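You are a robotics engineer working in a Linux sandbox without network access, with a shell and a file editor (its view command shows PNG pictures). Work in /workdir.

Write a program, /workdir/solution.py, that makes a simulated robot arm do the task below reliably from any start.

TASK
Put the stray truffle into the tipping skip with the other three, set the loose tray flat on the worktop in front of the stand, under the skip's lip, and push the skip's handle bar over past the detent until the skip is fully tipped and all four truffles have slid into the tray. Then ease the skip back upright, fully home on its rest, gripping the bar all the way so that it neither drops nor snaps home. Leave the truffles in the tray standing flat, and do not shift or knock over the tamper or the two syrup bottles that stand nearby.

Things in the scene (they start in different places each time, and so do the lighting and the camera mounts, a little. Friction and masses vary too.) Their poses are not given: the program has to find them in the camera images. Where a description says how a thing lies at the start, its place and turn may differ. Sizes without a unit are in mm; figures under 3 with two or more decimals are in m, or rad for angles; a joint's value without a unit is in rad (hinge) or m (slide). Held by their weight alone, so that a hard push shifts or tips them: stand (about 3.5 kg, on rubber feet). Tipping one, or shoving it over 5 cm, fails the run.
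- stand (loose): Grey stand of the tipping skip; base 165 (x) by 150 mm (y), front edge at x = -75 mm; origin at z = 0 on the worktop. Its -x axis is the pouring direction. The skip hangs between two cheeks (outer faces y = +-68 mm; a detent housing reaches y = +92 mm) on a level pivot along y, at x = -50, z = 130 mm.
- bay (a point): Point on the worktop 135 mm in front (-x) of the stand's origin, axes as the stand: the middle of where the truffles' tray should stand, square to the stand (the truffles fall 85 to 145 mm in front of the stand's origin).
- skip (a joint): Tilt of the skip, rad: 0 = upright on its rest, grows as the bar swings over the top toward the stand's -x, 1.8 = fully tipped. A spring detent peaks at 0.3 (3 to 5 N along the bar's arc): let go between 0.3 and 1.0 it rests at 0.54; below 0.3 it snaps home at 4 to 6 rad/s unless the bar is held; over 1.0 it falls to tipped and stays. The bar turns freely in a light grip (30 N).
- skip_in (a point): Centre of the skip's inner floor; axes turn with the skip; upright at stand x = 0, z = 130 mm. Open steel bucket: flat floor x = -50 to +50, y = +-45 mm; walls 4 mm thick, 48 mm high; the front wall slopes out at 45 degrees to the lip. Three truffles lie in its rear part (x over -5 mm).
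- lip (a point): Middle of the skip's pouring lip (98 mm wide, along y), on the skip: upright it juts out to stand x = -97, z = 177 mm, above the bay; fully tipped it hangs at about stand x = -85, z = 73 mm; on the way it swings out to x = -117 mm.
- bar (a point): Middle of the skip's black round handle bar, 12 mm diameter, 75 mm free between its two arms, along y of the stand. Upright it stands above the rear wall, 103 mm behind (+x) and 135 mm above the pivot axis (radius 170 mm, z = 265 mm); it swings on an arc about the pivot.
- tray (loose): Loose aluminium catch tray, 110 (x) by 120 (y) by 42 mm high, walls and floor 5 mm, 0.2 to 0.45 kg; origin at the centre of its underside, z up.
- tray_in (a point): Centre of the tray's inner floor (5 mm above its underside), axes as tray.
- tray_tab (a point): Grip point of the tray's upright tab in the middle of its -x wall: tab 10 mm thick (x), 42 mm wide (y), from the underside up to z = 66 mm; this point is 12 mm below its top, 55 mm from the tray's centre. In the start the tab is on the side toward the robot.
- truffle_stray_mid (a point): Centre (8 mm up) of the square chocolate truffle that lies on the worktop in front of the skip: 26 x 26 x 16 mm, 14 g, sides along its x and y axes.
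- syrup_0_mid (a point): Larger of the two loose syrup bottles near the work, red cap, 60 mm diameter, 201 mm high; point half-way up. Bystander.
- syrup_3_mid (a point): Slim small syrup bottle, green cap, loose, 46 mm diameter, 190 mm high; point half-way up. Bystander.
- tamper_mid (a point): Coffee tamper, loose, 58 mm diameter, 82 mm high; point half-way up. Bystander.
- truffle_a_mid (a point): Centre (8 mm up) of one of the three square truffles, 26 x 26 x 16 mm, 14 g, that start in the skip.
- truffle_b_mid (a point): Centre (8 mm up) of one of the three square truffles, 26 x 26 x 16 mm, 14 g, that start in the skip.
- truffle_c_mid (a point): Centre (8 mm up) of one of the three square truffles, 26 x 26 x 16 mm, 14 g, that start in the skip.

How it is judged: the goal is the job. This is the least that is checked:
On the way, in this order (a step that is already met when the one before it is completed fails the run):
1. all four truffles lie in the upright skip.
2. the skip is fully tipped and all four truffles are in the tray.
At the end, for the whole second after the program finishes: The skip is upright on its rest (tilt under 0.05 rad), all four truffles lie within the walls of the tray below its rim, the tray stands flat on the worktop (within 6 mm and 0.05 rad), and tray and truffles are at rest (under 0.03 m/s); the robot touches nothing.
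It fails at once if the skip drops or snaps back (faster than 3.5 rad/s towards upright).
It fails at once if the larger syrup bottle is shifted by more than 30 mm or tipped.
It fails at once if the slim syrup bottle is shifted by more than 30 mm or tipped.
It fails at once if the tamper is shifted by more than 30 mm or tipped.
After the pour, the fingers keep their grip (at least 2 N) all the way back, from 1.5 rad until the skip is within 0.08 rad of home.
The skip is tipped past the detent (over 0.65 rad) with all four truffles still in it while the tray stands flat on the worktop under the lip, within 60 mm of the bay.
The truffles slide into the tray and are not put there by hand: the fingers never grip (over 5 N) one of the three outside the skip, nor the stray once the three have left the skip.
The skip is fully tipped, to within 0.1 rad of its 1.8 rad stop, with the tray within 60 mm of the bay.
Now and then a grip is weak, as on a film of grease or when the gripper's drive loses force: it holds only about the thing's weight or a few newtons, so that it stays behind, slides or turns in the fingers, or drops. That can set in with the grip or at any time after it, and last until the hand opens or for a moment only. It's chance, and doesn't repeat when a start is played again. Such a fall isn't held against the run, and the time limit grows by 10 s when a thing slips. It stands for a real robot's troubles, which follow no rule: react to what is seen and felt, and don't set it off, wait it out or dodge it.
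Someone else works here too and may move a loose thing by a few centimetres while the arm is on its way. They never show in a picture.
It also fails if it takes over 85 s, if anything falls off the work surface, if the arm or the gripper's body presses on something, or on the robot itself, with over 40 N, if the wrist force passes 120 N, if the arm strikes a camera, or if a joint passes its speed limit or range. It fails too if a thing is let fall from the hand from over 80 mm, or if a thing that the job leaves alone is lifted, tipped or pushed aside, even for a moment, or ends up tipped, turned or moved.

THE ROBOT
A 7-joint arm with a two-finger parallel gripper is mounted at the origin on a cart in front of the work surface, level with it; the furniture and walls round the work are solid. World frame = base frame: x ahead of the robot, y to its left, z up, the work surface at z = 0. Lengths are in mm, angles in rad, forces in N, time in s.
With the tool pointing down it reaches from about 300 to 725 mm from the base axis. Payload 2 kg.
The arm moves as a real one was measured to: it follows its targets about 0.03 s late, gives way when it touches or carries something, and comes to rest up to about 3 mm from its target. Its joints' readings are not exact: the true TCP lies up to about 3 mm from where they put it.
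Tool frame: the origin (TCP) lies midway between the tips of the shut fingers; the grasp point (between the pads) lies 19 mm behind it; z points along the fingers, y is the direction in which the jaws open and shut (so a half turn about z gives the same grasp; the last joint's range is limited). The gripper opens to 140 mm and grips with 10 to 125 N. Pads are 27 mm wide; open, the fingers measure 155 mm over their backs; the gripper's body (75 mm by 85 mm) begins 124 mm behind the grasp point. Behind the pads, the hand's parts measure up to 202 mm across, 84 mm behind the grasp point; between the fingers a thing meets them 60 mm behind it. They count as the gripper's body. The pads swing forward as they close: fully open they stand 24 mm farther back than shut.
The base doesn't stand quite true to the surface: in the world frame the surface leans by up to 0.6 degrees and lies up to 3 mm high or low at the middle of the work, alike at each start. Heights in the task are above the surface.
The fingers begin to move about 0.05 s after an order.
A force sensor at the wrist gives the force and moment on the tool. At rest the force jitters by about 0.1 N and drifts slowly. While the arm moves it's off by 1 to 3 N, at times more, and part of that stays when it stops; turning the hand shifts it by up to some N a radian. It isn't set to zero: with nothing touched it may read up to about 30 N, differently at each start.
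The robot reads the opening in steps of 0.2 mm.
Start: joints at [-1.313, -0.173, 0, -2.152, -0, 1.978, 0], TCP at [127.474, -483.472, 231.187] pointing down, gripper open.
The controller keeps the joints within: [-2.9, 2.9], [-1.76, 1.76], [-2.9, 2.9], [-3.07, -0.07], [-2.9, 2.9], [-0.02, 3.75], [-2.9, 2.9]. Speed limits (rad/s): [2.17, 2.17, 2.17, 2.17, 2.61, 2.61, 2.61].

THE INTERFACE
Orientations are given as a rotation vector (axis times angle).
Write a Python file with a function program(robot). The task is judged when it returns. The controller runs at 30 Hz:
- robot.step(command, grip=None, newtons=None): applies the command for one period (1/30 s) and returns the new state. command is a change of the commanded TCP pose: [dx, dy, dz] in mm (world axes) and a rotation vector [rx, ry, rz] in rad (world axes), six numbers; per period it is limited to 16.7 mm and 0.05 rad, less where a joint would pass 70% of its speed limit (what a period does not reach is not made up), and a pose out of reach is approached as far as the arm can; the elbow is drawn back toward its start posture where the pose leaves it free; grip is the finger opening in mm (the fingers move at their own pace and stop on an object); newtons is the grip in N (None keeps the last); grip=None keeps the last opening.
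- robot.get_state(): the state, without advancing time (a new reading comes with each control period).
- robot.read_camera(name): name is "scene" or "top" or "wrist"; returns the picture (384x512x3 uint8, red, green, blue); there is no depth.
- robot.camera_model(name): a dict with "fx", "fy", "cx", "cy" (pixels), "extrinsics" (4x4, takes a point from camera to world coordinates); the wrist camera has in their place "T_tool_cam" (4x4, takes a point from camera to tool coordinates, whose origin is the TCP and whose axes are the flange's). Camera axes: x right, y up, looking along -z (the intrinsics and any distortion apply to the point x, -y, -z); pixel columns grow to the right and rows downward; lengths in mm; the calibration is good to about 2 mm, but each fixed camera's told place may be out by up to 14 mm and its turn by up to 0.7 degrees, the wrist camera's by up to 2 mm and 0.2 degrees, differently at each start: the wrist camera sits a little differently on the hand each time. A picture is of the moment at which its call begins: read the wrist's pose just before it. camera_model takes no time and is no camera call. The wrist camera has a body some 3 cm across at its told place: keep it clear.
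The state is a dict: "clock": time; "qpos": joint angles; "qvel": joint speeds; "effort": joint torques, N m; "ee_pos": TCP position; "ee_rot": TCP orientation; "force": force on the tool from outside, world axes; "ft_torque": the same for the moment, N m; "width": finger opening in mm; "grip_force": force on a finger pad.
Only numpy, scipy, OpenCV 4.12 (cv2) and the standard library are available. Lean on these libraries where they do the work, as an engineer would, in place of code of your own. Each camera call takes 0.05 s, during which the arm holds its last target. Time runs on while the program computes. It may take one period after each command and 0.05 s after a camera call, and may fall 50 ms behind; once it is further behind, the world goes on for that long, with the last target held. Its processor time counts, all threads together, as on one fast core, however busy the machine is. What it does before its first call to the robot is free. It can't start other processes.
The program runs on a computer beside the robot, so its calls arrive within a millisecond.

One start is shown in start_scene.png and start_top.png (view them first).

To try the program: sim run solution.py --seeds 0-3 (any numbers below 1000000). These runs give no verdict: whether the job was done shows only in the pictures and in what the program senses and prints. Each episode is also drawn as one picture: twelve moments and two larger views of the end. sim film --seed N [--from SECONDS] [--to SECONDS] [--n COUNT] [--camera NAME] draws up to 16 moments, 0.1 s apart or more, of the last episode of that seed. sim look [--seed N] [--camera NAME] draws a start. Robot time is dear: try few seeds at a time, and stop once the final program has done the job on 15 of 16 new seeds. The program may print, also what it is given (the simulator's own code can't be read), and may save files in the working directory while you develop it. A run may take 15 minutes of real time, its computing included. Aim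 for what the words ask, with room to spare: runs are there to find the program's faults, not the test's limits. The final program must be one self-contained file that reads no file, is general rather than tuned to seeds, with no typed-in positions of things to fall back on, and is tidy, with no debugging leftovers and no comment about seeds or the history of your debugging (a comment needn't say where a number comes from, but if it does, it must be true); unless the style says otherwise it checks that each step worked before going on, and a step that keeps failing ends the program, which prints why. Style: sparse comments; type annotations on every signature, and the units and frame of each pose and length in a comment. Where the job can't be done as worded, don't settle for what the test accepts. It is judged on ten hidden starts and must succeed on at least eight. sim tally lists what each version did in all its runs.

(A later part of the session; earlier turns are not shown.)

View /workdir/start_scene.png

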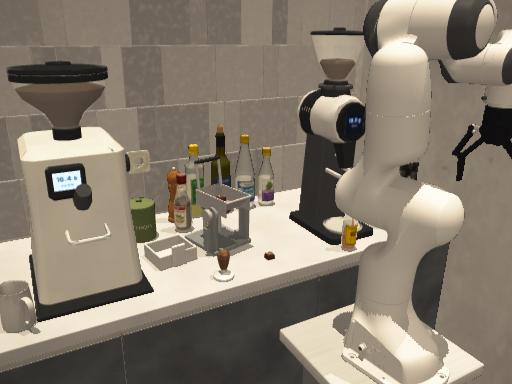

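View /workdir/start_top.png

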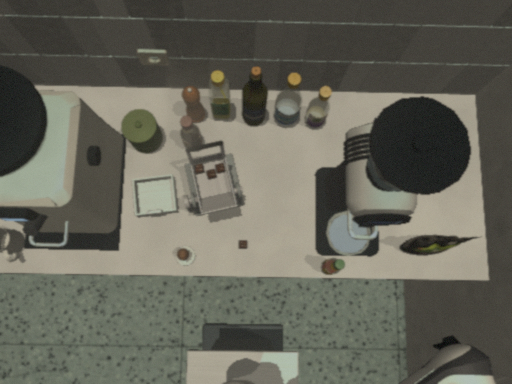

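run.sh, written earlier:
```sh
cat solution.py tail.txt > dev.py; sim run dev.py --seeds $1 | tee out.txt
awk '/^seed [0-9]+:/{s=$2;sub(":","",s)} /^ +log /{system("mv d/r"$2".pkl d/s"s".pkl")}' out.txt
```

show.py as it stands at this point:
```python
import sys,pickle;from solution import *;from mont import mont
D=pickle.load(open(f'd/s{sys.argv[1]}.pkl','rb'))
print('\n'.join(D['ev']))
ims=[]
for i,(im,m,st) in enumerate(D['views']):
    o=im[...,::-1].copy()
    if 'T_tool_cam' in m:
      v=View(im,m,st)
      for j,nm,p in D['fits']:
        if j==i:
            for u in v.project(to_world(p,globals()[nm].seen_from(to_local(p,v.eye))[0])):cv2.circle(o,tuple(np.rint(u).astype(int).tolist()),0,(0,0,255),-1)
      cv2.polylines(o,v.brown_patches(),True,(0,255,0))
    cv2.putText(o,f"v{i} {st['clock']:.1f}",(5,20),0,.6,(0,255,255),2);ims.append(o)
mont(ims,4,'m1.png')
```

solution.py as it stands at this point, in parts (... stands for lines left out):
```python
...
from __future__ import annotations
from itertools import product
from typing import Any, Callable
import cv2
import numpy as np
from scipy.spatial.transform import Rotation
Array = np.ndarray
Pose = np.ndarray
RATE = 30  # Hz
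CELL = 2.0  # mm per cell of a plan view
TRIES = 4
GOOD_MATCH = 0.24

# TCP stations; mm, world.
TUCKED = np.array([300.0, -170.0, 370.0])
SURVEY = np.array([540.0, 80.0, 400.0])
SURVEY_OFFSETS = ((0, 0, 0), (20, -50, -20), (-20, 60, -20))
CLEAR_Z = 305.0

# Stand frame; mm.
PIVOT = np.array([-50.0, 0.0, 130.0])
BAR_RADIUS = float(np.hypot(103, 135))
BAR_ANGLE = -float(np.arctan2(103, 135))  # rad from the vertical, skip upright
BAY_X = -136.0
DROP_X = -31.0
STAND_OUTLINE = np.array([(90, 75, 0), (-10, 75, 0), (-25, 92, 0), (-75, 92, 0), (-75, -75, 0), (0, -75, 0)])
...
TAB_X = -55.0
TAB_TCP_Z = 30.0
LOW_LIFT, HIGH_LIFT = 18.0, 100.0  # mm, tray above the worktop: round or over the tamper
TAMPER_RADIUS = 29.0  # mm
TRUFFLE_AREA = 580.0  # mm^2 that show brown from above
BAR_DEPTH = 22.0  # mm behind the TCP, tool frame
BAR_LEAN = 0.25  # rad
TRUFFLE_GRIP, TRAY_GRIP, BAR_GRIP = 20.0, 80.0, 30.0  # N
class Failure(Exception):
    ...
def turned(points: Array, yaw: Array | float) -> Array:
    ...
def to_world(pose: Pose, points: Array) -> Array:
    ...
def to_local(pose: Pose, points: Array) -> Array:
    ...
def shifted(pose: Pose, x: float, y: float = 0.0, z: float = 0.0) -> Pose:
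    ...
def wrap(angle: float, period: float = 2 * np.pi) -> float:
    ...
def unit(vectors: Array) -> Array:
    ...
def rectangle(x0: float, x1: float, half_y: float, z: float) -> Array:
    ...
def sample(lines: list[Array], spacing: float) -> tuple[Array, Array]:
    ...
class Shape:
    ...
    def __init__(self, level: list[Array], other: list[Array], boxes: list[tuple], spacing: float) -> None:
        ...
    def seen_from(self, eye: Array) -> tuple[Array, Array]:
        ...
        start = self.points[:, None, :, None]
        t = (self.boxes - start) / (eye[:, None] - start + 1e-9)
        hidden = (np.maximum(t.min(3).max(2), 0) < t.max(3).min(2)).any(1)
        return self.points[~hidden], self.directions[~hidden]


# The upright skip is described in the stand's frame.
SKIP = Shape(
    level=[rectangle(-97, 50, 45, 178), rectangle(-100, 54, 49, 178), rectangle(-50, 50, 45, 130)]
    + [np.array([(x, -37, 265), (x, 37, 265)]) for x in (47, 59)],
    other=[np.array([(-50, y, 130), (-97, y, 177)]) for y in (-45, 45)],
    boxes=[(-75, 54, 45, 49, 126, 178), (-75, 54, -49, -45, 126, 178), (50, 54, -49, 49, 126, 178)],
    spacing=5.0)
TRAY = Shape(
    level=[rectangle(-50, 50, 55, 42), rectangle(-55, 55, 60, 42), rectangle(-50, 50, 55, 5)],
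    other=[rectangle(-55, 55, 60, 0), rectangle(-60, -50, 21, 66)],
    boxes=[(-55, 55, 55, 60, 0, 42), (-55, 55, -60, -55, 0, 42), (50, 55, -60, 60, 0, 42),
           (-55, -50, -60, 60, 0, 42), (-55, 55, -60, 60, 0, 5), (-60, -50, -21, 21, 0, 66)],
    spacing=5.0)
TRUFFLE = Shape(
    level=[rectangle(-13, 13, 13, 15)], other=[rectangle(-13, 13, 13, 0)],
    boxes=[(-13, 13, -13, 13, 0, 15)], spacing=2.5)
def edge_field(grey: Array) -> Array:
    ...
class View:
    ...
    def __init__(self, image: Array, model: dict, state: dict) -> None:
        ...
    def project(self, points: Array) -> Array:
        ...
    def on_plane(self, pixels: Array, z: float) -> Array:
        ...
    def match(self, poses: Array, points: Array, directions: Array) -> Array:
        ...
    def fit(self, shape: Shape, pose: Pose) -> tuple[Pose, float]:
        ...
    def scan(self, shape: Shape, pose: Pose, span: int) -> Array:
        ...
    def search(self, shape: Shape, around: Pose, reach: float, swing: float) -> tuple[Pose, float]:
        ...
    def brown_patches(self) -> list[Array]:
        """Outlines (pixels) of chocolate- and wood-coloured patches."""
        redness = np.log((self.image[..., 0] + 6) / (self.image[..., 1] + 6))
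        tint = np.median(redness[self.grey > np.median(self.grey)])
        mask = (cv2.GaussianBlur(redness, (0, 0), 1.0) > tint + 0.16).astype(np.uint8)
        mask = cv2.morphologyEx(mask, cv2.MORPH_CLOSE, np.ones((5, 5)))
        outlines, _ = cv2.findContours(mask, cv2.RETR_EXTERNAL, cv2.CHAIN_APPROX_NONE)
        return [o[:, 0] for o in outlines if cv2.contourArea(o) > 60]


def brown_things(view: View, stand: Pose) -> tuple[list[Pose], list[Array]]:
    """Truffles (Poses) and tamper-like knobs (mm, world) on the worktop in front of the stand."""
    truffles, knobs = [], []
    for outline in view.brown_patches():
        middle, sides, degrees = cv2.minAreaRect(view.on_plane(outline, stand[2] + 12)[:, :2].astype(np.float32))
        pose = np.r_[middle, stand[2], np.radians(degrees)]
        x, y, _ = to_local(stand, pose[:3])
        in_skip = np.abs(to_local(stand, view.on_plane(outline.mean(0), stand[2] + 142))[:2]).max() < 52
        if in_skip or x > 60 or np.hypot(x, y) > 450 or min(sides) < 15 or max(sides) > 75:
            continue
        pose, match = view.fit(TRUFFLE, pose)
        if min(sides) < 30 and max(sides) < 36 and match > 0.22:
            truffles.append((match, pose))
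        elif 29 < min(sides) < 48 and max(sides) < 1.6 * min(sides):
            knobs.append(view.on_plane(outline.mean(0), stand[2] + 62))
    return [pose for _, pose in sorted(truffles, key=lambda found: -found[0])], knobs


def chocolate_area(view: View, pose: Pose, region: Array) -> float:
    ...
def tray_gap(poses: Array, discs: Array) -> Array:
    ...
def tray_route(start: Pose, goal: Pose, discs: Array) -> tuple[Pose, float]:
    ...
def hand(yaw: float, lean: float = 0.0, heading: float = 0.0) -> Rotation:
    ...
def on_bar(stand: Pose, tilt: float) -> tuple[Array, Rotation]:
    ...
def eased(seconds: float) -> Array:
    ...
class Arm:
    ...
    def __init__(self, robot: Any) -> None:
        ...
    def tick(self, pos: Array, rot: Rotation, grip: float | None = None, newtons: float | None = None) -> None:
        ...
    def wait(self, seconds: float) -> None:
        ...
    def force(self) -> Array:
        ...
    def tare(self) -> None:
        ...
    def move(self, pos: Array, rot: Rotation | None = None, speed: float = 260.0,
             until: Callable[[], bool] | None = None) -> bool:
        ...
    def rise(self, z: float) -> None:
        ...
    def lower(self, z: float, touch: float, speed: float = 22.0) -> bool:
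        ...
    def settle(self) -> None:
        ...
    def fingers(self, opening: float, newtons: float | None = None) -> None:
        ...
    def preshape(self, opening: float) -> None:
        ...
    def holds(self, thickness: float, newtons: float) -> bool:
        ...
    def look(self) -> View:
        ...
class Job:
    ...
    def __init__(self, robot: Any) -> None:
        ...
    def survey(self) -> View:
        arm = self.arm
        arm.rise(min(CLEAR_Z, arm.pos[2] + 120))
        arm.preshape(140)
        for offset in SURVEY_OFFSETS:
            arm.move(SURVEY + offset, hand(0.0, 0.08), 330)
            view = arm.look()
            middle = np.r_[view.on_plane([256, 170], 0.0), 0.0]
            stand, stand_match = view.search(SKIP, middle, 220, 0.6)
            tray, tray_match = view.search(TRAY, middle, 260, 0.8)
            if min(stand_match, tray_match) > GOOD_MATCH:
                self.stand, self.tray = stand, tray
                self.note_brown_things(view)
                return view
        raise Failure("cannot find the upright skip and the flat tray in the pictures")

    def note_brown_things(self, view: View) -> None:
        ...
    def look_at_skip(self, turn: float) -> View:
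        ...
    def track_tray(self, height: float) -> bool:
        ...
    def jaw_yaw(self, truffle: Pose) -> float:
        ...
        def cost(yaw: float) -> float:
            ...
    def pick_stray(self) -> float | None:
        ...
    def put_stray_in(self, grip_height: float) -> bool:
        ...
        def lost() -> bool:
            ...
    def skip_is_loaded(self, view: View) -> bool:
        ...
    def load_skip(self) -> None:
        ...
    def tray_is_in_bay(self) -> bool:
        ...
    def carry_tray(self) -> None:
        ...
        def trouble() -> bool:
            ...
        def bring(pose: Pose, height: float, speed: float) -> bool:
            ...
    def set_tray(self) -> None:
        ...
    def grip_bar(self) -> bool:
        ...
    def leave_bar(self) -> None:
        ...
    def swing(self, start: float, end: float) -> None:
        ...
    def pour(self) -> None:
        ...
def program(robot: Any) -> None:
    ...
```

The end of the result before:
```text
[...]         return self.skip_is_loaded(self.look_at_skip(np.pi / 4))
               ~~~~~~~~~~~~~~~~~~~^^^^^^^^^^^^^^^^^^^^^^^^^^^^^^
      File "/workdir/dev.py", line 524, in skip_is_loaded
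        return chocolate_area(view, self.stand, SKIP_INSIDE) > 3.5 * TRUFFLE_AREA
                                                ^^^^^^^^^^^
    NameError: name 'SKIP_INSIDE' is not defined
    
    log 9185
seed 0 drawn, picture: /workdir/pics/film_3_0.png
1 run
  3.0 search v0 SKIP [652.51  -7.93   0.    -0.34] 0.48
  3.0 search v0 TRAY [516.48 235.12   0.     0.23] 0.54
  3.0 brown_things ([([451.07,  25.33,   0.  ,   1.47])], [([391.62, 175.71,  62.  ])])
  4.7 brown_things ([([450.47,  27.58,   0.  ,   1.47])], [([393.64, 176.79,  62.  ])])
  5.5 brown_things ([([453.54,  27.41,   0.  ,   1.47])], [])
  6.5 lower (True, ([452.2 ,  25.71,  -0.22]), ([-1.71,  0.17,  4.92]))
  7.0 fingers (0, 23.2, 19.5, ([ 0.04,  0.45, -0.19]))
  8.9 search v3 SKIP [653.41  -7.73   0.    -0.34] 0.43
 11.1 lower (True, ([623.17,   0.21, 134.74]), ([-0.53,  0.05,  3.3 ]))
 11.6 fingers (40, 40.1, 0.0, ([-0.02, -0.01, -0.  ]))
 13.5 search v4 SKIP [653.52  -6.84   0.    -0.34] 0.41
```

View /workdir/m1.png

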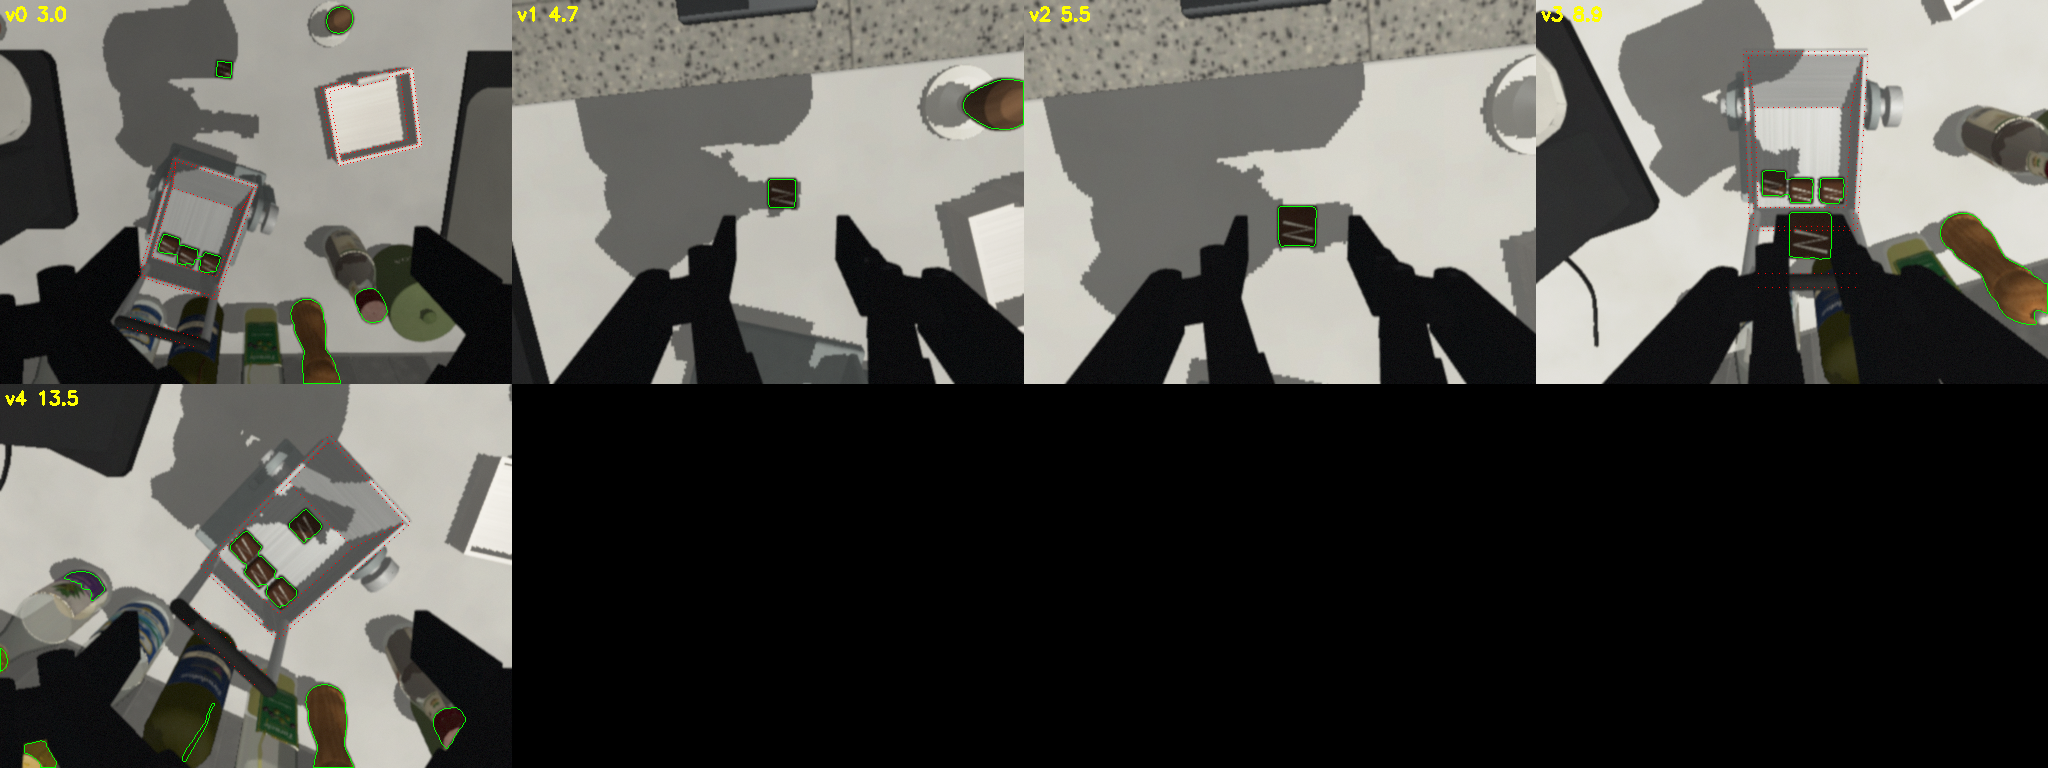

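```bash
cd /workdir; python3 - <<'E'
s=open('solution.py').read()
s=s.replace("SKIP = Shape(","SKIP_INSIDE = rectangle(-80, 52, 47, 144)\nSKIP = Shape(")
s=s.replace("hand(0.0, 0.08)","hand(0.0)").replace("[540.0, 80.0, 400.0]","[530.0, 80.0, 410.0]")
s=s.replace("        return [o[:, 0] for o in outlines if cv2.contourArea(o) > 60]","""        last = np.array(mask.shape[::-1]) - 1
        return [o[:, 0] for o in outlines if cv2.contourArea(o) > 60 and o.min() > 0 and (o < last).all()]""").replace("wood-coloured patches.","wood-coloured patches wholly in the picture.")
s=s.replace("truffles.append((match, pose))","truffles.append((match, np.r_[middle, pose[2:]]))").replace("< 4.5 and","< 6 and")
open('solution.py','w').write(s)
E
cat > pl.py <<'E'
import sys,pickle,numpy as np
np.set_printoptions(precision=2,suppress=True,linewidth=200)
D=pickle.load(open(f'd/s{sys.argv[1]}.pkl','rb'));a,b,k=map(float,sys.argv[2:5])
L={round(l[0],3):l for l in D['log']}
for st,c in [x for x in D['states'] if a<=x[0]['clock']<=b][::int(k)]:
    print('%.2f'%st['clock'],st['ee_pos'].round(1),'F',(st['force']-D['states'][0][0]['force']).round(1),'T',st['ft_torque']-D['states'][0][0]['ft_torque'],'w %.1f g %.1f'%(st['width'],st['grip_force']),np.array(L.get(round(st['clock'],3),[0])[1:]))
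E
bash run.sh 0; python3 show.py 0
```

View /workdir/m1.png

```text
seed 0: ran (45.9 s, 0.72 s of it while the program computed)
  peaks (forces smoothed over 0.04 s; joint_speed as a share of its limit): {'wrist_N': 19.0, 'joint_speed': 0.6}
  printed:
    True
    Done.
    log 9185
seed 0 drawn, picture: /workdir/pics/film_4_0.png
1 run
  3.0 search v0 SKIP [652.47  -8.21   0.    -0.34] 0.47
  3.0 search v0 TRAY [516.44 234.74   0.     0.23] 0.54
  3.0 brown_things ([([450.58,  25.91,   0.  ,   1.48])], [([391.59, 175.35,  62.  ])])
  4.8 brown_things ([([451.17,  26.74,   0.  ,   1.46])], [])
  5.6 brown_things ([([451.33,  26.9 ,   0.  ,   1.46])], [])
  6.6 lower (True, ([450.67,  25.88,  -0.13]), ([-1.66, -0.03,  4.07]))
  7.1 fingers (0, 23.2, 19.6, ([ 0.09,  0.36, -0.1 ]))
  9.1 search v3 SKIP [653.37  -7.41   0.    -0.34] 0.43
 11.2 lower (True, ([623.87,   1.23, 135.04]), ([-0.7 ,  0.01,  2.98]))
 11.7 fingers (40, 40.1, 0.0, ([-0.08,  0.09, -0.03]))
 13.6 search v4 SKIP [653.49  -6.99   0.    -0.34] 0.41
 13.6 chocolate_area 2314.464656457195
 15.4 search v5 TRAY [516.84 236.04   0.     0.23] 0.51
 15.4 brown_things ([], [([391.11, 174.78,  62.  ])])
 16.3 search v6 TRAY [517.37 235.38   0.     0.23] 0.40
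 16.3 brown_things ([], [([390.88, 174.88,  62.  ])])
 16.3 tray_route (([531.79, 157.99,   0.  ,  -0.34]), 0.0)
 17.9 fingers (0, 7.5, 81.3, ([-0.03,  0.09, -0.2 ]))
 20.0 lower (False, ([473.2 ,  54.37,  36.28]), ([-0.17, -0.23, -4.24]))
 20.6 lower (True, ([472.79,  54.96,  30.02]), ([-1.6 , -0.44,  4.65]))
 20.9 fingers (30, 29.9, 0.0, ([-0.42,  0.22, -0.09]))
 22.6 search v7 TRAY [482.82 297.05   0.    -0.  ] 0.12
 25.5 search v8 SKIP [652.78  -8.2    0.    -0.34] 0.46
 25.5 search v8 TRAY [524.33  35.25   0.    -0.35] 0.51
 25.5 brown_things ([], [([391.81, 175.58,  62.  ])])
 27.5 search v9 TRAY [523.93  37.81   0.    -0.34] 0.49
 27.5 brown_things ([], [])
 28.6 search v10 SKIP [652.98  -6.7    0.    -0.34] 0.45
 29.3 fingers (45, 45.1, 0.0, ([-0.35,  0.11,  0.65]))
 30.7 fingers (0, 10.0, 29.1, ([ 1.26, -0.57, -0.46]))
 36.3 swing ((0, 1.78), None, 0)
 42.0 swing ((1.78, 0), None, 0)
 43.0 fingers (45, 45.1, 0.0, ([ 0.38, -0.21, -1.63]))
 44.5 search v14 SKIP [653.41  -6.69   0.    -0.34] 0.44
```

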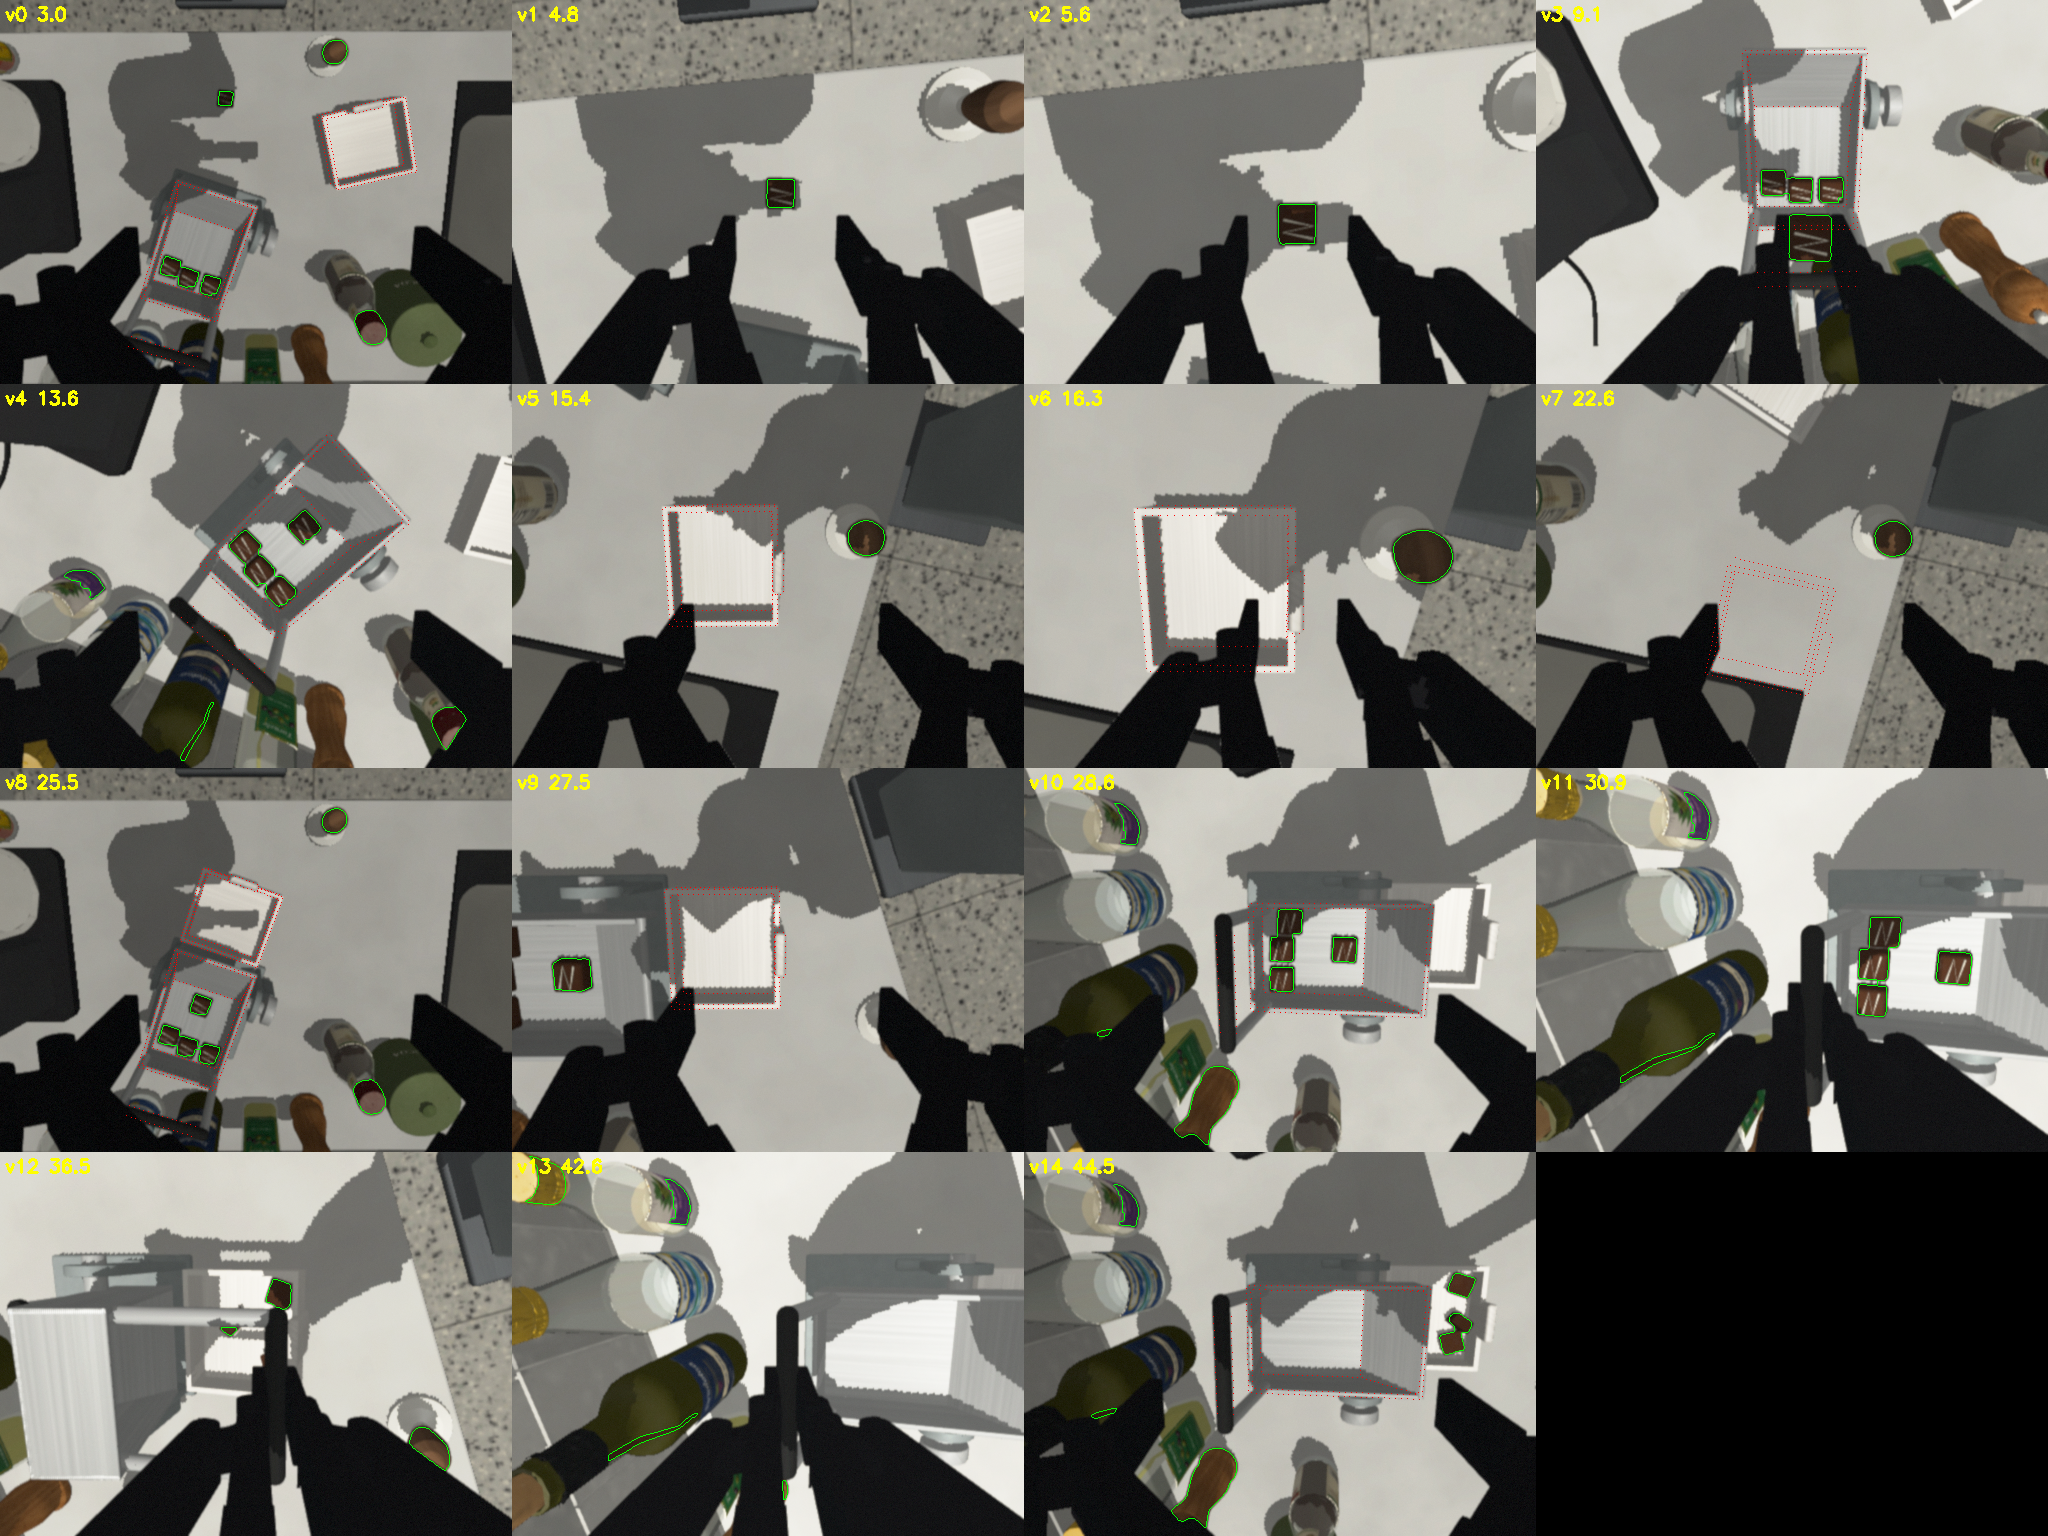

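```bash
cd /workdir; python3 pl.py 0 17.3 21 4;  python3 pl.py 0 30 43.5 5; sim film --seed 0 --from 31 --to 42 --n 12
```

View /workdir/pics/film_4_0.png

```text
17.30 [463.2 221.8  43.2] F [-1.  -1.7 -0.1] T [-0.24 -0.28 -0.13] w 44.1 g 0.0 []
17.43 [463.6 221.9  34. ] F [-0.6 -1.9 -0.8] T [-0.23 -0.29 -0.13] w 44.1 g 0.0 []
17.57 [463.9 221.9  30.2] F [-0.6 -1.4 -0.9] T [-0.21 -0.29 -0.13] w 44.1 g 0.0 []
17.70 [464.  221.9  30.1] F [-0.6 -1.7 -0.1] T [-0.21 -0.27 -0.14] w 25.9 g 0.0 []
17.83 [464.3 221.9  30.5] F [-0.4 -1.4 -2.6] T [-0.26 -0.1  -0.13] w 7.5 g 80.8 []
17.97 [464.3 221.9  30.6] F [-0.3 -1.4 -3.7] T [-0.23 -0.19 -0.14] w 7.5 g 80.9 []
18.10 [464.  221.   38.3] F [-1.1 -2.  -5.8] T [-0.3  -0.   -0.12] w 7.5 g 80.7 []
18.23 [464.7 220.7  51.2] F [-1.4 -1.2 -0.9] T [-0.04 -0.02 -0.07] w 7.5 g 80.9 []
18.37 [464.7 212.3  46.5] F [-1.4 -0.9 -4. ] T [-0.11  0.12 -0.11] w 7.5 g 80.7 []
18.50 [471.2 198.2  45.1] F [-0.9 -1.7 -4.3] T [-0.22 -0.15 -0.12] w 7.5 g 80.7 []
18.63 [477.  184.7  46.1] F [-0.7 -1.3 -4. ] T [-0.3  -0.12 -0.16] w 7.5 g 80.7 []
18.77 [479.4 175.2  45.6] F [-0.9 -2.5 -3.7] T [-0.4  -0.05 -0.18] w 7.5 g 80.7 []
18.90 [479.9 173.3  45.6] F [-0.5 -0.7 -3.9] T [-0.06 -0.09 -0.13] w 7.5 g 80.7 []
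19.03 [477.4 163.3  45.6] F [-1.2  2.6 -3.8] T [ 0.47 -0.03 -0.09] w 7.5 g 80.7 []
19.17 [473.9 128.1  45.8] F [-0.9 -1.6 -3.4] T [-0.16 -0.07 -0.13] w 7.5 g 80.7 []
19.30 [468.6  90.8  46.3] F [-1.8 -2.9 -3.6] T [-0.45 -0.02 -0.15] w 7.5 g 80.7 []
19.43 [464.1  65.8  46.2] F [-1.6 -2.7 -3.8] T [-0.47  0.03 -0.15] w 7.5 g 80.7 []
19.57 [462.8  55.8  46.1] F [-1.2 -3.6 -3.7] T [-0.57  0.03 -0.17] w 7.5 g 80.7 []
19.70 [464.   58.2  45.3] F [-1.7 -0.5 -3.1] T [-0.03  0.1  -0.11] w 7.5 g 80.7 []
19.83 [469.3  56.   39.4] F [-1.2 -1.5 -4.4] T [-0.18 -0.06 -0.14] w 7.5 g 80.7 []
19.97 [472.8  53.5  35.5] F [-0.4 -2.2 -4.6] T [-0.31 -0.07 -0.15] w 7.5 g 80.7 []
20.10 [473.4  55.5  36.8] F [-0.8 -1.2 -3. ] T [-0.12 -0.06 -0.13] w 7.5 g 80.7 []
20.23 [471.6  55.2  34.9] F [-1.5 -1.6 -3.7] T [-0.2   0.06 -0.14] w 7.5 g 80.7 []
20.37 [471.8  54.6  31.3] F [-1.  -1.8 -3.6] T [-0.23 -0.04 -0.13] w 7.5 g 80.7 []
20.50 [472.8  54.9  30.1] F [-1.4 -1.4  0.8] T [-0.12  0.16 -0.14] w 7.5 g 81.3 []
20.63 [472.7  54.9  30. ] F [-2.6 -2.1  6.4] T [-0.35  0.67 -0.12] w 7.5 g 81.9 []
20.77 [473.4  55.2  27.4] F [-1.1 -1.3 -0.2] T [-0.25 -0.22 -0.14] w 29.6 g 0.0 []
20.90 [473.8  55.3  26.6] F [-0.9 -1.5 -0.1] T [-0.26 -0.2  -0.13] w 29.9 g 0.0 []
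30.02 [707.3 -27.  246.2] F [-1.  -1.4 -0.5] T [-0.06  0.38 -0.08] w 45.1 g 0.0 []
30.19 [708.5 -27.3 242.9] F [-1.1 -1.5  0.1] T [-0.07  0.41 -0.09] w 45.1 g 0.0 []
30.36 [708.7 -27.1 243.4] F [-1.  -1.5 -0. ] T [-0.06  0.4  -0.07] w 45.1 g 0.0 []
30.52 [709.1 -27.3 243.6] F [ 6.8 -3.1  3.5] T [-0.57 -1.25 -0.04] w 10.5 g 20.9 []
30.69 [709.4 -27.4 243.8] F [ 0.4 -1.9 -0.2] T [-0.15  0.02 -0.02] w 10.0 g 29.1 []
30.86 [709.4 -27.4 243.8] F [ 0.4 -1.7  0.1] T [-0.17 -0.01 -0.04] w 10.0 g 29.2 []
31.07 [709.4 -27.4 243.8] F [ 0.4 -2.  -0.2] T [-0.19  0.01 -0.04] w 10.0 g 29.2 [ 0.    0.9  -0.14 -1.23  0.    0.  ]
31.24 [709.  -27.2 244.3] F [ 0.4 -1.9 -1.5] T [-0.26  0.11 -0.08] w 10.0 g 29.1 [ 0.02 -0.22 -0.31 -1.92  0.    0.  ]
31.41 [706.6 -26.3 246.2] F [ 0.4 -2.2 -1.7] T [-0.3   0.04 -0.08] w 10.0 g 29.1 [ 0.04 -0.74 -0.43 -2.24  0.    0.  ]
31.57 [703.4 -25.2 248.7] F [ 0.7 -2.5 -2.5] T [-0.37 -0.14 -0.07] w 10.0 g 29.1 [ 0.07 -0.86 -0.38 -2.71  0.    0.  ]
31.74 [699.4 -23.8 251.6] F [ 1.9 -2.2 -3.6] T [-0.44 -0.48 -0.08] w 10.0 g 29.0 [ 0.1  -1.6  -0.29 -4.15 -0.01  0.  ]
31.91 [694.1 -22.  255.3] F [ 2.7 -3.  -4.4] T [-0.51 -0.64 -0.06] w 10.0 g 29.0 [ 0.15 -1.46 -0.22 -5.14 -0.02  0.  ]
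32.08 [687.9 -19.8 259. ] F [ 5.1 -2.9 -5.3] T [-0.55 -1.27 -0.01] w 10.0 g 29.0 [ 0.2  -1.95  0.05 -7.1  -0.17  0.  ]
32.24 [680.2 -16.9 262.2] F [ 4.7 -2.8 -6.1] T [-0.48 -1.1  -0.02] w 10.0 g 29.1 [ 0.25 -2.36  0.16 -7.68 -0.4   0.  ]
32.41 [671.4 -13.9 267.3] F [ 4.2 -3.3 -0.6] T [-0.89 -1.39 -0.11] w 10.0 g 29.4 [ 0.32 -2.55 -0.12 -6.09 -0.94  0.  ]
32.58 [658.6  -9.6 273. ] F [ 1.1 -2.7  0.4] T [-0.58 -0.5  -0.08] w 10.0 g 29.5 [ 0.39  0.75 -0.43 -2.18 -0.94  0.  ]
32.74 [647.9  -5.9 276.2] F [ 1.9 -2.4  1.2] T [-0.63 -0.81 -0.08] w 10.0 g 29.4 [ 0.46  1.67 -0.74 -2.31 -0.93  0.  ]
32.91 [635.8  -1.5 278.9] F [ 2.3 -2.8  1.1] T [-0.63 -0.99 -0.07] w 10.0 g 29.2 [ 0.54  1.9  -0.74 -3.02 -0.87  0.  ]
33.08 [623.2   2.9 280.8] F [ 2.3 -2.7  2.2] T [-0.67 -1.01 -0.09] w 10.0 g 29.1 [ 0.62  2.41 -0.57 -3.03 -0.72  0.  ]
33.24 [609.7   7.6 281.7] F [ 2.4 -2.6  2.4] T [-0.72 -0.99 -0.1 ] w 10.0 g 29.1 [ 0.7   3.25 -0.18 -3.46 -0.36  0.  ]
33.41 [596.   12.4 281.4] F [ 0.3 -2.8  6. ] T [-0.75 -0.79 -0.12] w 10.0 g 29.5 [ 0.79  3.41 -0.62 -2.91  0.06  0.  ]
33.58 [582.   17.4 279.9] F [ 0.9 -2.6  3.8] T [-0.64 -0.56 -0.12] w 10.0 g 29.1 [ 0.87  3.13 -0.71 -2.83  0.76  0.  ]
33.74 [568.   22.3 277. ] F [ 0.5 -2.9  3.8] T [-0.62 -0.58 -0.12] w 10.0 g 29.2 [ 0.96  5.39 -0.84 -2.89  1.53  0.  ]
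33.91 [554.1  27.2 272.7] F [-0.2 -2.7  5.5] T [-0.59 -0.46 -0.11] w 10.0 g 29.3 [ 1.04  3.41 -0.95 -3.12  2.16  0.  ]
34.08 [540.2  32.  266.8] F [-1.  -1.7  3.9] T [-0.37 -0.08 -0.09] w 10.0 g 29.3 [ 1.13  4.01 -0.94 -2.56  3.16  0.  ]
34.24 [528.7  36.1 259.9] F [-0.1 -2.5  2.8] T [-0.56 -0.42 -0.1 ] w 10.0 g 29.6 [ 1.21  2.03 -0.94 -2.1   3.58  0.  ]
34.41 [515.9  40.6 250.7] F [-2.1 -1.4  1.7] T [-0.12  0.5  -0.08] w 9.7 g 30.0 [ 1.29  2.8  -0.23 -0.68  3.7   0.  ]
34.58 [506.3  44.  242.6] F [-1.5 -1.6  1.5] T [-0.08  0.24 -0.05] w 9.7 g 29.9 [ 1.36  2.05  0.06 -0.61  3.84  0.  ]
34.74 [498.6  46.7 235.1] F [-0.6 -2.   2.9] T [-0.47 -0.2  -0.1 ] w 9.7 g 30.0 [ 1.44  1.39 -0.63 -1.89  3.89  0.  ]
34.91 [491.1  49.4 226.4] F [-3.7 -1.1  5.5] T [-0.25  0.6  -0.09] w 9.7 g 30.5 [ 1.5   0.5   0.04 -1.9   3.89  0.  ]
35.08 [484.3  51.7 218.6] F [ 1.3 -2.4  0. ] T [-0.44 -0.54 -0.06] w 9.7 g 29.6 [ 1.56  1.86 -0.8  -1.28  4.01  0.  ]
35.24 [478.9  53.7 210.5] F [-0.7 -2.2  1.7] T [-0.37 -0.1  -0.07] w 9.7 g 29.9 [ 1.61  0.2  -0.71 -1.57  4.01  0.  ]
35.41 [474.6  55.2 203.8] F [-1.2 -1.7  1.8] T [-0.32  0.06 -0.09] w 9.7 g 29.8 [ 1.66  0.89 -0.57 -1.49  4.05  0.  ]
35.58 [471.2  56.4 197.6] F [-0.3 -2.   1.3] T [-0.24 -0.02 -0.05] w 9.7 g 29.9 [ 1.7   0.31 -0.78 -1.57  4.05  0.  ]
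35.74 [468.6  57.3 192.6] F [-0.8 -2.1  1.5] T [-0.46 -0.2  -0.09] w 9.7 g 30.0 [ 1.73  0.24 -0.64 -1.37  4.05  0.  ]
35.91 [466.5  58.  188.7] F [-0.3 -2.   0.9] T [-0.3  -0.13 -0.06] w 9.7 g 29.8 [ 1.76 -0.98 -0.05 -0.81  4.05  0.  ]
36.08 [465.3  58.4 185.9] F [-0.7 -1.9  1.7] T [-0.4  -0.1  -0.09] w 9.7 g 29.8 [ 1.77  0.17 -0.54 -1.5   4.05  0.  ]
36.24 [464.9  58.6 184.9] F [-0.8 -2.1  1.8] T [-0.43 -0.13 -0.09] w 9.7 g 29.8 [ 1.78  0.4  -0.73 -1.68  4.05  0.  ]
36.41 [464.8  58.7 184.7] F [-0.6 -1.9  1.5] T [-0.45 -0.15 -0.09] w 9.7 g 29.8 []
36.62 [464.7  58.7 184.6] F [-0.5 -2.1  1.3] T [-0.43 -0.17 -0.09] w 9.7 g 29.8 [ 1.78 -0.06 -0.63 -1.49  4.05  0.  ]
36.79 [464.8  58.6 184.8] F [-0.4 -2.   0.9] T [-0.44 -0.11 -0.08] w 9.7 g 29.7 [ 1.77 -0.34 -0.47 -1.17  4.05  0.  ]
36.96 [465.7  58.4 186.5] F [-1.3 -1.9  1. ] T [-0.4   0.25 -0.1 ] w 9.7 g 29.8 [ 1.76  0.83 -1.   -0.67  4.05  0.  ]
37.12 [467.2  57.8 190. ] F [-0.6 -2.  -0.2] T [-0.27  0.16 -0.03] w 9.7 g 29.7 [ 1.73 -0.45 -0.69 -0.08  4.05  0.  ]
37.29 [469.4  57.  194.5] F [ 0.5 -1.6 -1.7] T [-0.08  0.06  0.02] w 9.7 g 29.6 [ 1.7  -1.46 -0.27  0.54  4.05  0.  ]
37.46 [472.1  56.  199.6] F [-0.1 -1.  -2.2] T [0.22 0.37 0.06] w 9.7 g 29.5 [ 1.66 -2.14  0.5   1.35  3.89  0.  ]
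37.62 [475.4  54.8 205.5] F [-0.9 -0.6 -3. ] T [0.47 0.72 0.09] w 9.7 g 29.5 [ 1.61 -1.63  0.77  2.39  3.81  0.  ]
37.79 [479.5  53.4 211.9] F [-1.4 -0.1 -3.3] T [0.63 1.12 0.1 ] w 9.7 g 29.4 [ 1.56 -1.71  0.86  3.    3.77  0.  ]
37.96 [485.1  51.5 220.4] F [-1.9 -0.6 -1.8] T [0.37 1.18 0.01] w 9.7 g 29.3 [ 1.5  -1.04  0.25  2.48  3.76  0.  ]
38.12 [491.5  49.3 228.7] F [-3.3 -1.  -1.1] T [ 0.34  1.48 -0.02] w 9.7 g 29.2 [1.44 0.61 0.28 2.75 3.76 0.  ]
38.29 [499.4  46.5 237.6] F [-5.8  0.6  1. ] T [ 0.51  2.   -0.02] w 9.7 g 29.3 [ 1.36  2.16 -0.14  3.11  3.83  0.  ]
38.46 [508.4  43.3 246.6] F [-4.8  0.1  1. ] T [0.62 2.   0.02] w 9.7 g 29.2 [ 1.29  3.07 -0.41  2.71  4.19  0.  ]
38.62 [518.7  39.7 255.4] F [-5.5  0.1  1.7] T [0.61 2.03 0.01] w 9.7 g 29.3 [ 1.21  3.98 -0.33  3.13  4.78  0.  ]
38.79 [530.1  35.7 263.5] F [-5.3 -0.   3.4] T [ 0.53  1.97 -0.  ] w 9.7 g 29.5 [ 1.13  4.21 -0.12  2.74  5.42  0.  ]
38.96 [542.5  31.3 271. ] F [-4.9  0.2  4. ] T [ 0.34  1.73 -0.04] w 9.7 g 29.4 [ 1.04  4.15 -0.2   2.41  6.08  0.  ]
39.12 [555.9  26.6 277.4] F [-3.7 -0.1  1. ] T [0.37 1.41 0.01] w 9.7 g 29.2 [0.96 5.07 0.03 2.81 7.12 0.  ]
39.29 [569.9  21.6 282.4] F [-4.3 -0.1  3.7] T [0.45 1.47 0.01] w 9.7 g 29.4 [0.87 2.44 0.16 2.71 7.53 0.  ]
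39.46 [584.3  16.5 285.6] F [-4.   0.1  3.8] T [ 0.38  1.37 -0.  ] w 9.7 g 29.8 [0.79 2.7  0.08 2.38 8.1  0.  ]
39.62 [598.7  11.5 287.4] F [-2.5  0.1  3.3] T [0.37 1.31 0.01] w 9.7 g 29.9 [0.7  2.4  0.2  2.01 8.44 0.  ]
39.79 [613.    6.4 287.7] F [-3.4 -0.6  2.7] T [0.35 1.2  0.02] w 9.7 g 29.9 [0.62 2.18 0.08 2.15 8.67 0.  ]
39.96 [626.8   1.6 286.8] F [-2.8 -0.3  2.2] T [0.36 1.14 0.01] w 9.7 g 29.9 [0.54 2.43 0.03 2.43 8.89 0.  ]
40.12 [639.4  -2.9 284.9] F [-3.8 -0.1  2.8] T [ 0.38  1.38 -0.  ] w 9.7 g 30.0 [0.46 1.75 0.37 2.96 8.96 0.  ]
40.29 [649.7  -6.6 282.8] F [-6.4  0.7  4.6] T [ 0.58  2.16 -0.03] w 9.7 g 30.0 [0.39 2.56 0.02 5.96 9.18 0.  ]
40.46 [661.8 -10.9 279.2] F [-1.7  0.1  1.9] T [0.44 0.98 0.05] w 9.7 g 29.4 [0.32 1.53 0.24 3.52 9.28 0.  ]
40.62 [674.3 -15.3 274.1] F [-1.  -0.7  1.4] T [0.3  0.73 0.04] w 9.7 g 29.5 [0.25 1.01 0.59 0.2  9.29 0.  ]
40.79 [682.1 -18.1 270.4] F [-1.  -0.7  0.7] T [0.33 0.68 0.05] w 9.7 g 29.3 [0.2  0.47 0.2  0.78 9.29 0.  ]
40.96 [690.6 -21.1 265.9] F [-0.4 -1.  -0.3] T [0.32 0.61 0.05] w 9.7 g 29.1 [0.15 0.45 0.56 0.11 9.29 0.  ]
41.12 [697.  -23.3 261.9] F [-1.3 -0.4  0.3] T [0.31 0.68 0.05] w 9.7 g 29.2 [0.1  0.81 0.48 0.41 9.29 0.  ]
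41.29 [701.7 -24.9 258.5] F [-1.7 -0.5  1.3] T [0.37 0.96 0.04] w 9.7 g 29.2 [0.07 0.36 0.48 1.32 9.29 0.  ]
41.46 [706.2 -26.4 255.2] F [-1.2 -0.6  0.4] T [0.34 0.85 0.03] w 9.7 g 29.2 [0.04 0.01 0.67 0.58 9.29 0.  ]
41.62 [707.3 -26.8 254.6] F [-6.4  0.5  4.9] T [ 0.55  2.13 -0.01] w 9.7 g 29.6 [ 0.02 -0.16 -0.15  5.66  9.29  0.  ]
41.79 [707.5 -26.8 254.5] F [-8.7  1.1  7.1] T [ 0.66  2.62 -0.05] w 9.7 g 29.9 [ 0.    0.47 -0.29 10.15  9.29  0.  ]
41.96 [707.5 -26.9 254.4] F [-9.4  1.2  8. ] T [ 0.71  2.84 -0.04] w 9.7 g 30.0 [ 0.    0.73 -0.44 11.75  9.29  0.  ]
42.12 [707.5 -26.9 254.4] F [-9.4  1.4  7.9] T [ 0.71  2.83 -0.05] w 9.7 g 30.0 []
42.29 [708.  -27.  254.3] F [-13.3   2.   12.2] T [ 0.9   3.91 -0.09] w 9.7 g 30.4 []
42.46 [710.6 -27.8 254. ] F [-12.9   0.7  12.7] T [ 0.38  3.53 -0.18] w 9.7 g 30.7 []
42.67 [711.7 -28.2 254.1] F [-12.8   1.5  13. ] T [ 0.56  3.45 -0.14] w 9.7 g 30.7 []
42.84 [719.  -29.3 248.3] F [ 0.5 -1.3  0.1] T [-0.04  0.23 -0.07] w 43.6 g 0.0 []
43.01 [721.  -30.5 246.1] F [-0.8 -1.3 -0.4] T [-0.04  0.39 -0.07] w 45.1 g 0.0 []
43.17 [717.9 -29.5 263.5] F [ 0.4 -1.1 -2.8] T [-0.07  0.4  -0.07] w 45.1 g 0.0 []
43.34 [707.4 -25.8 303.8] F [-1.7 -1.2  2.8] T [-0.02  0.4  -0.09] w 45.1 g 0.0 []
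picture: /workdir/pics/part_0_0.png
```

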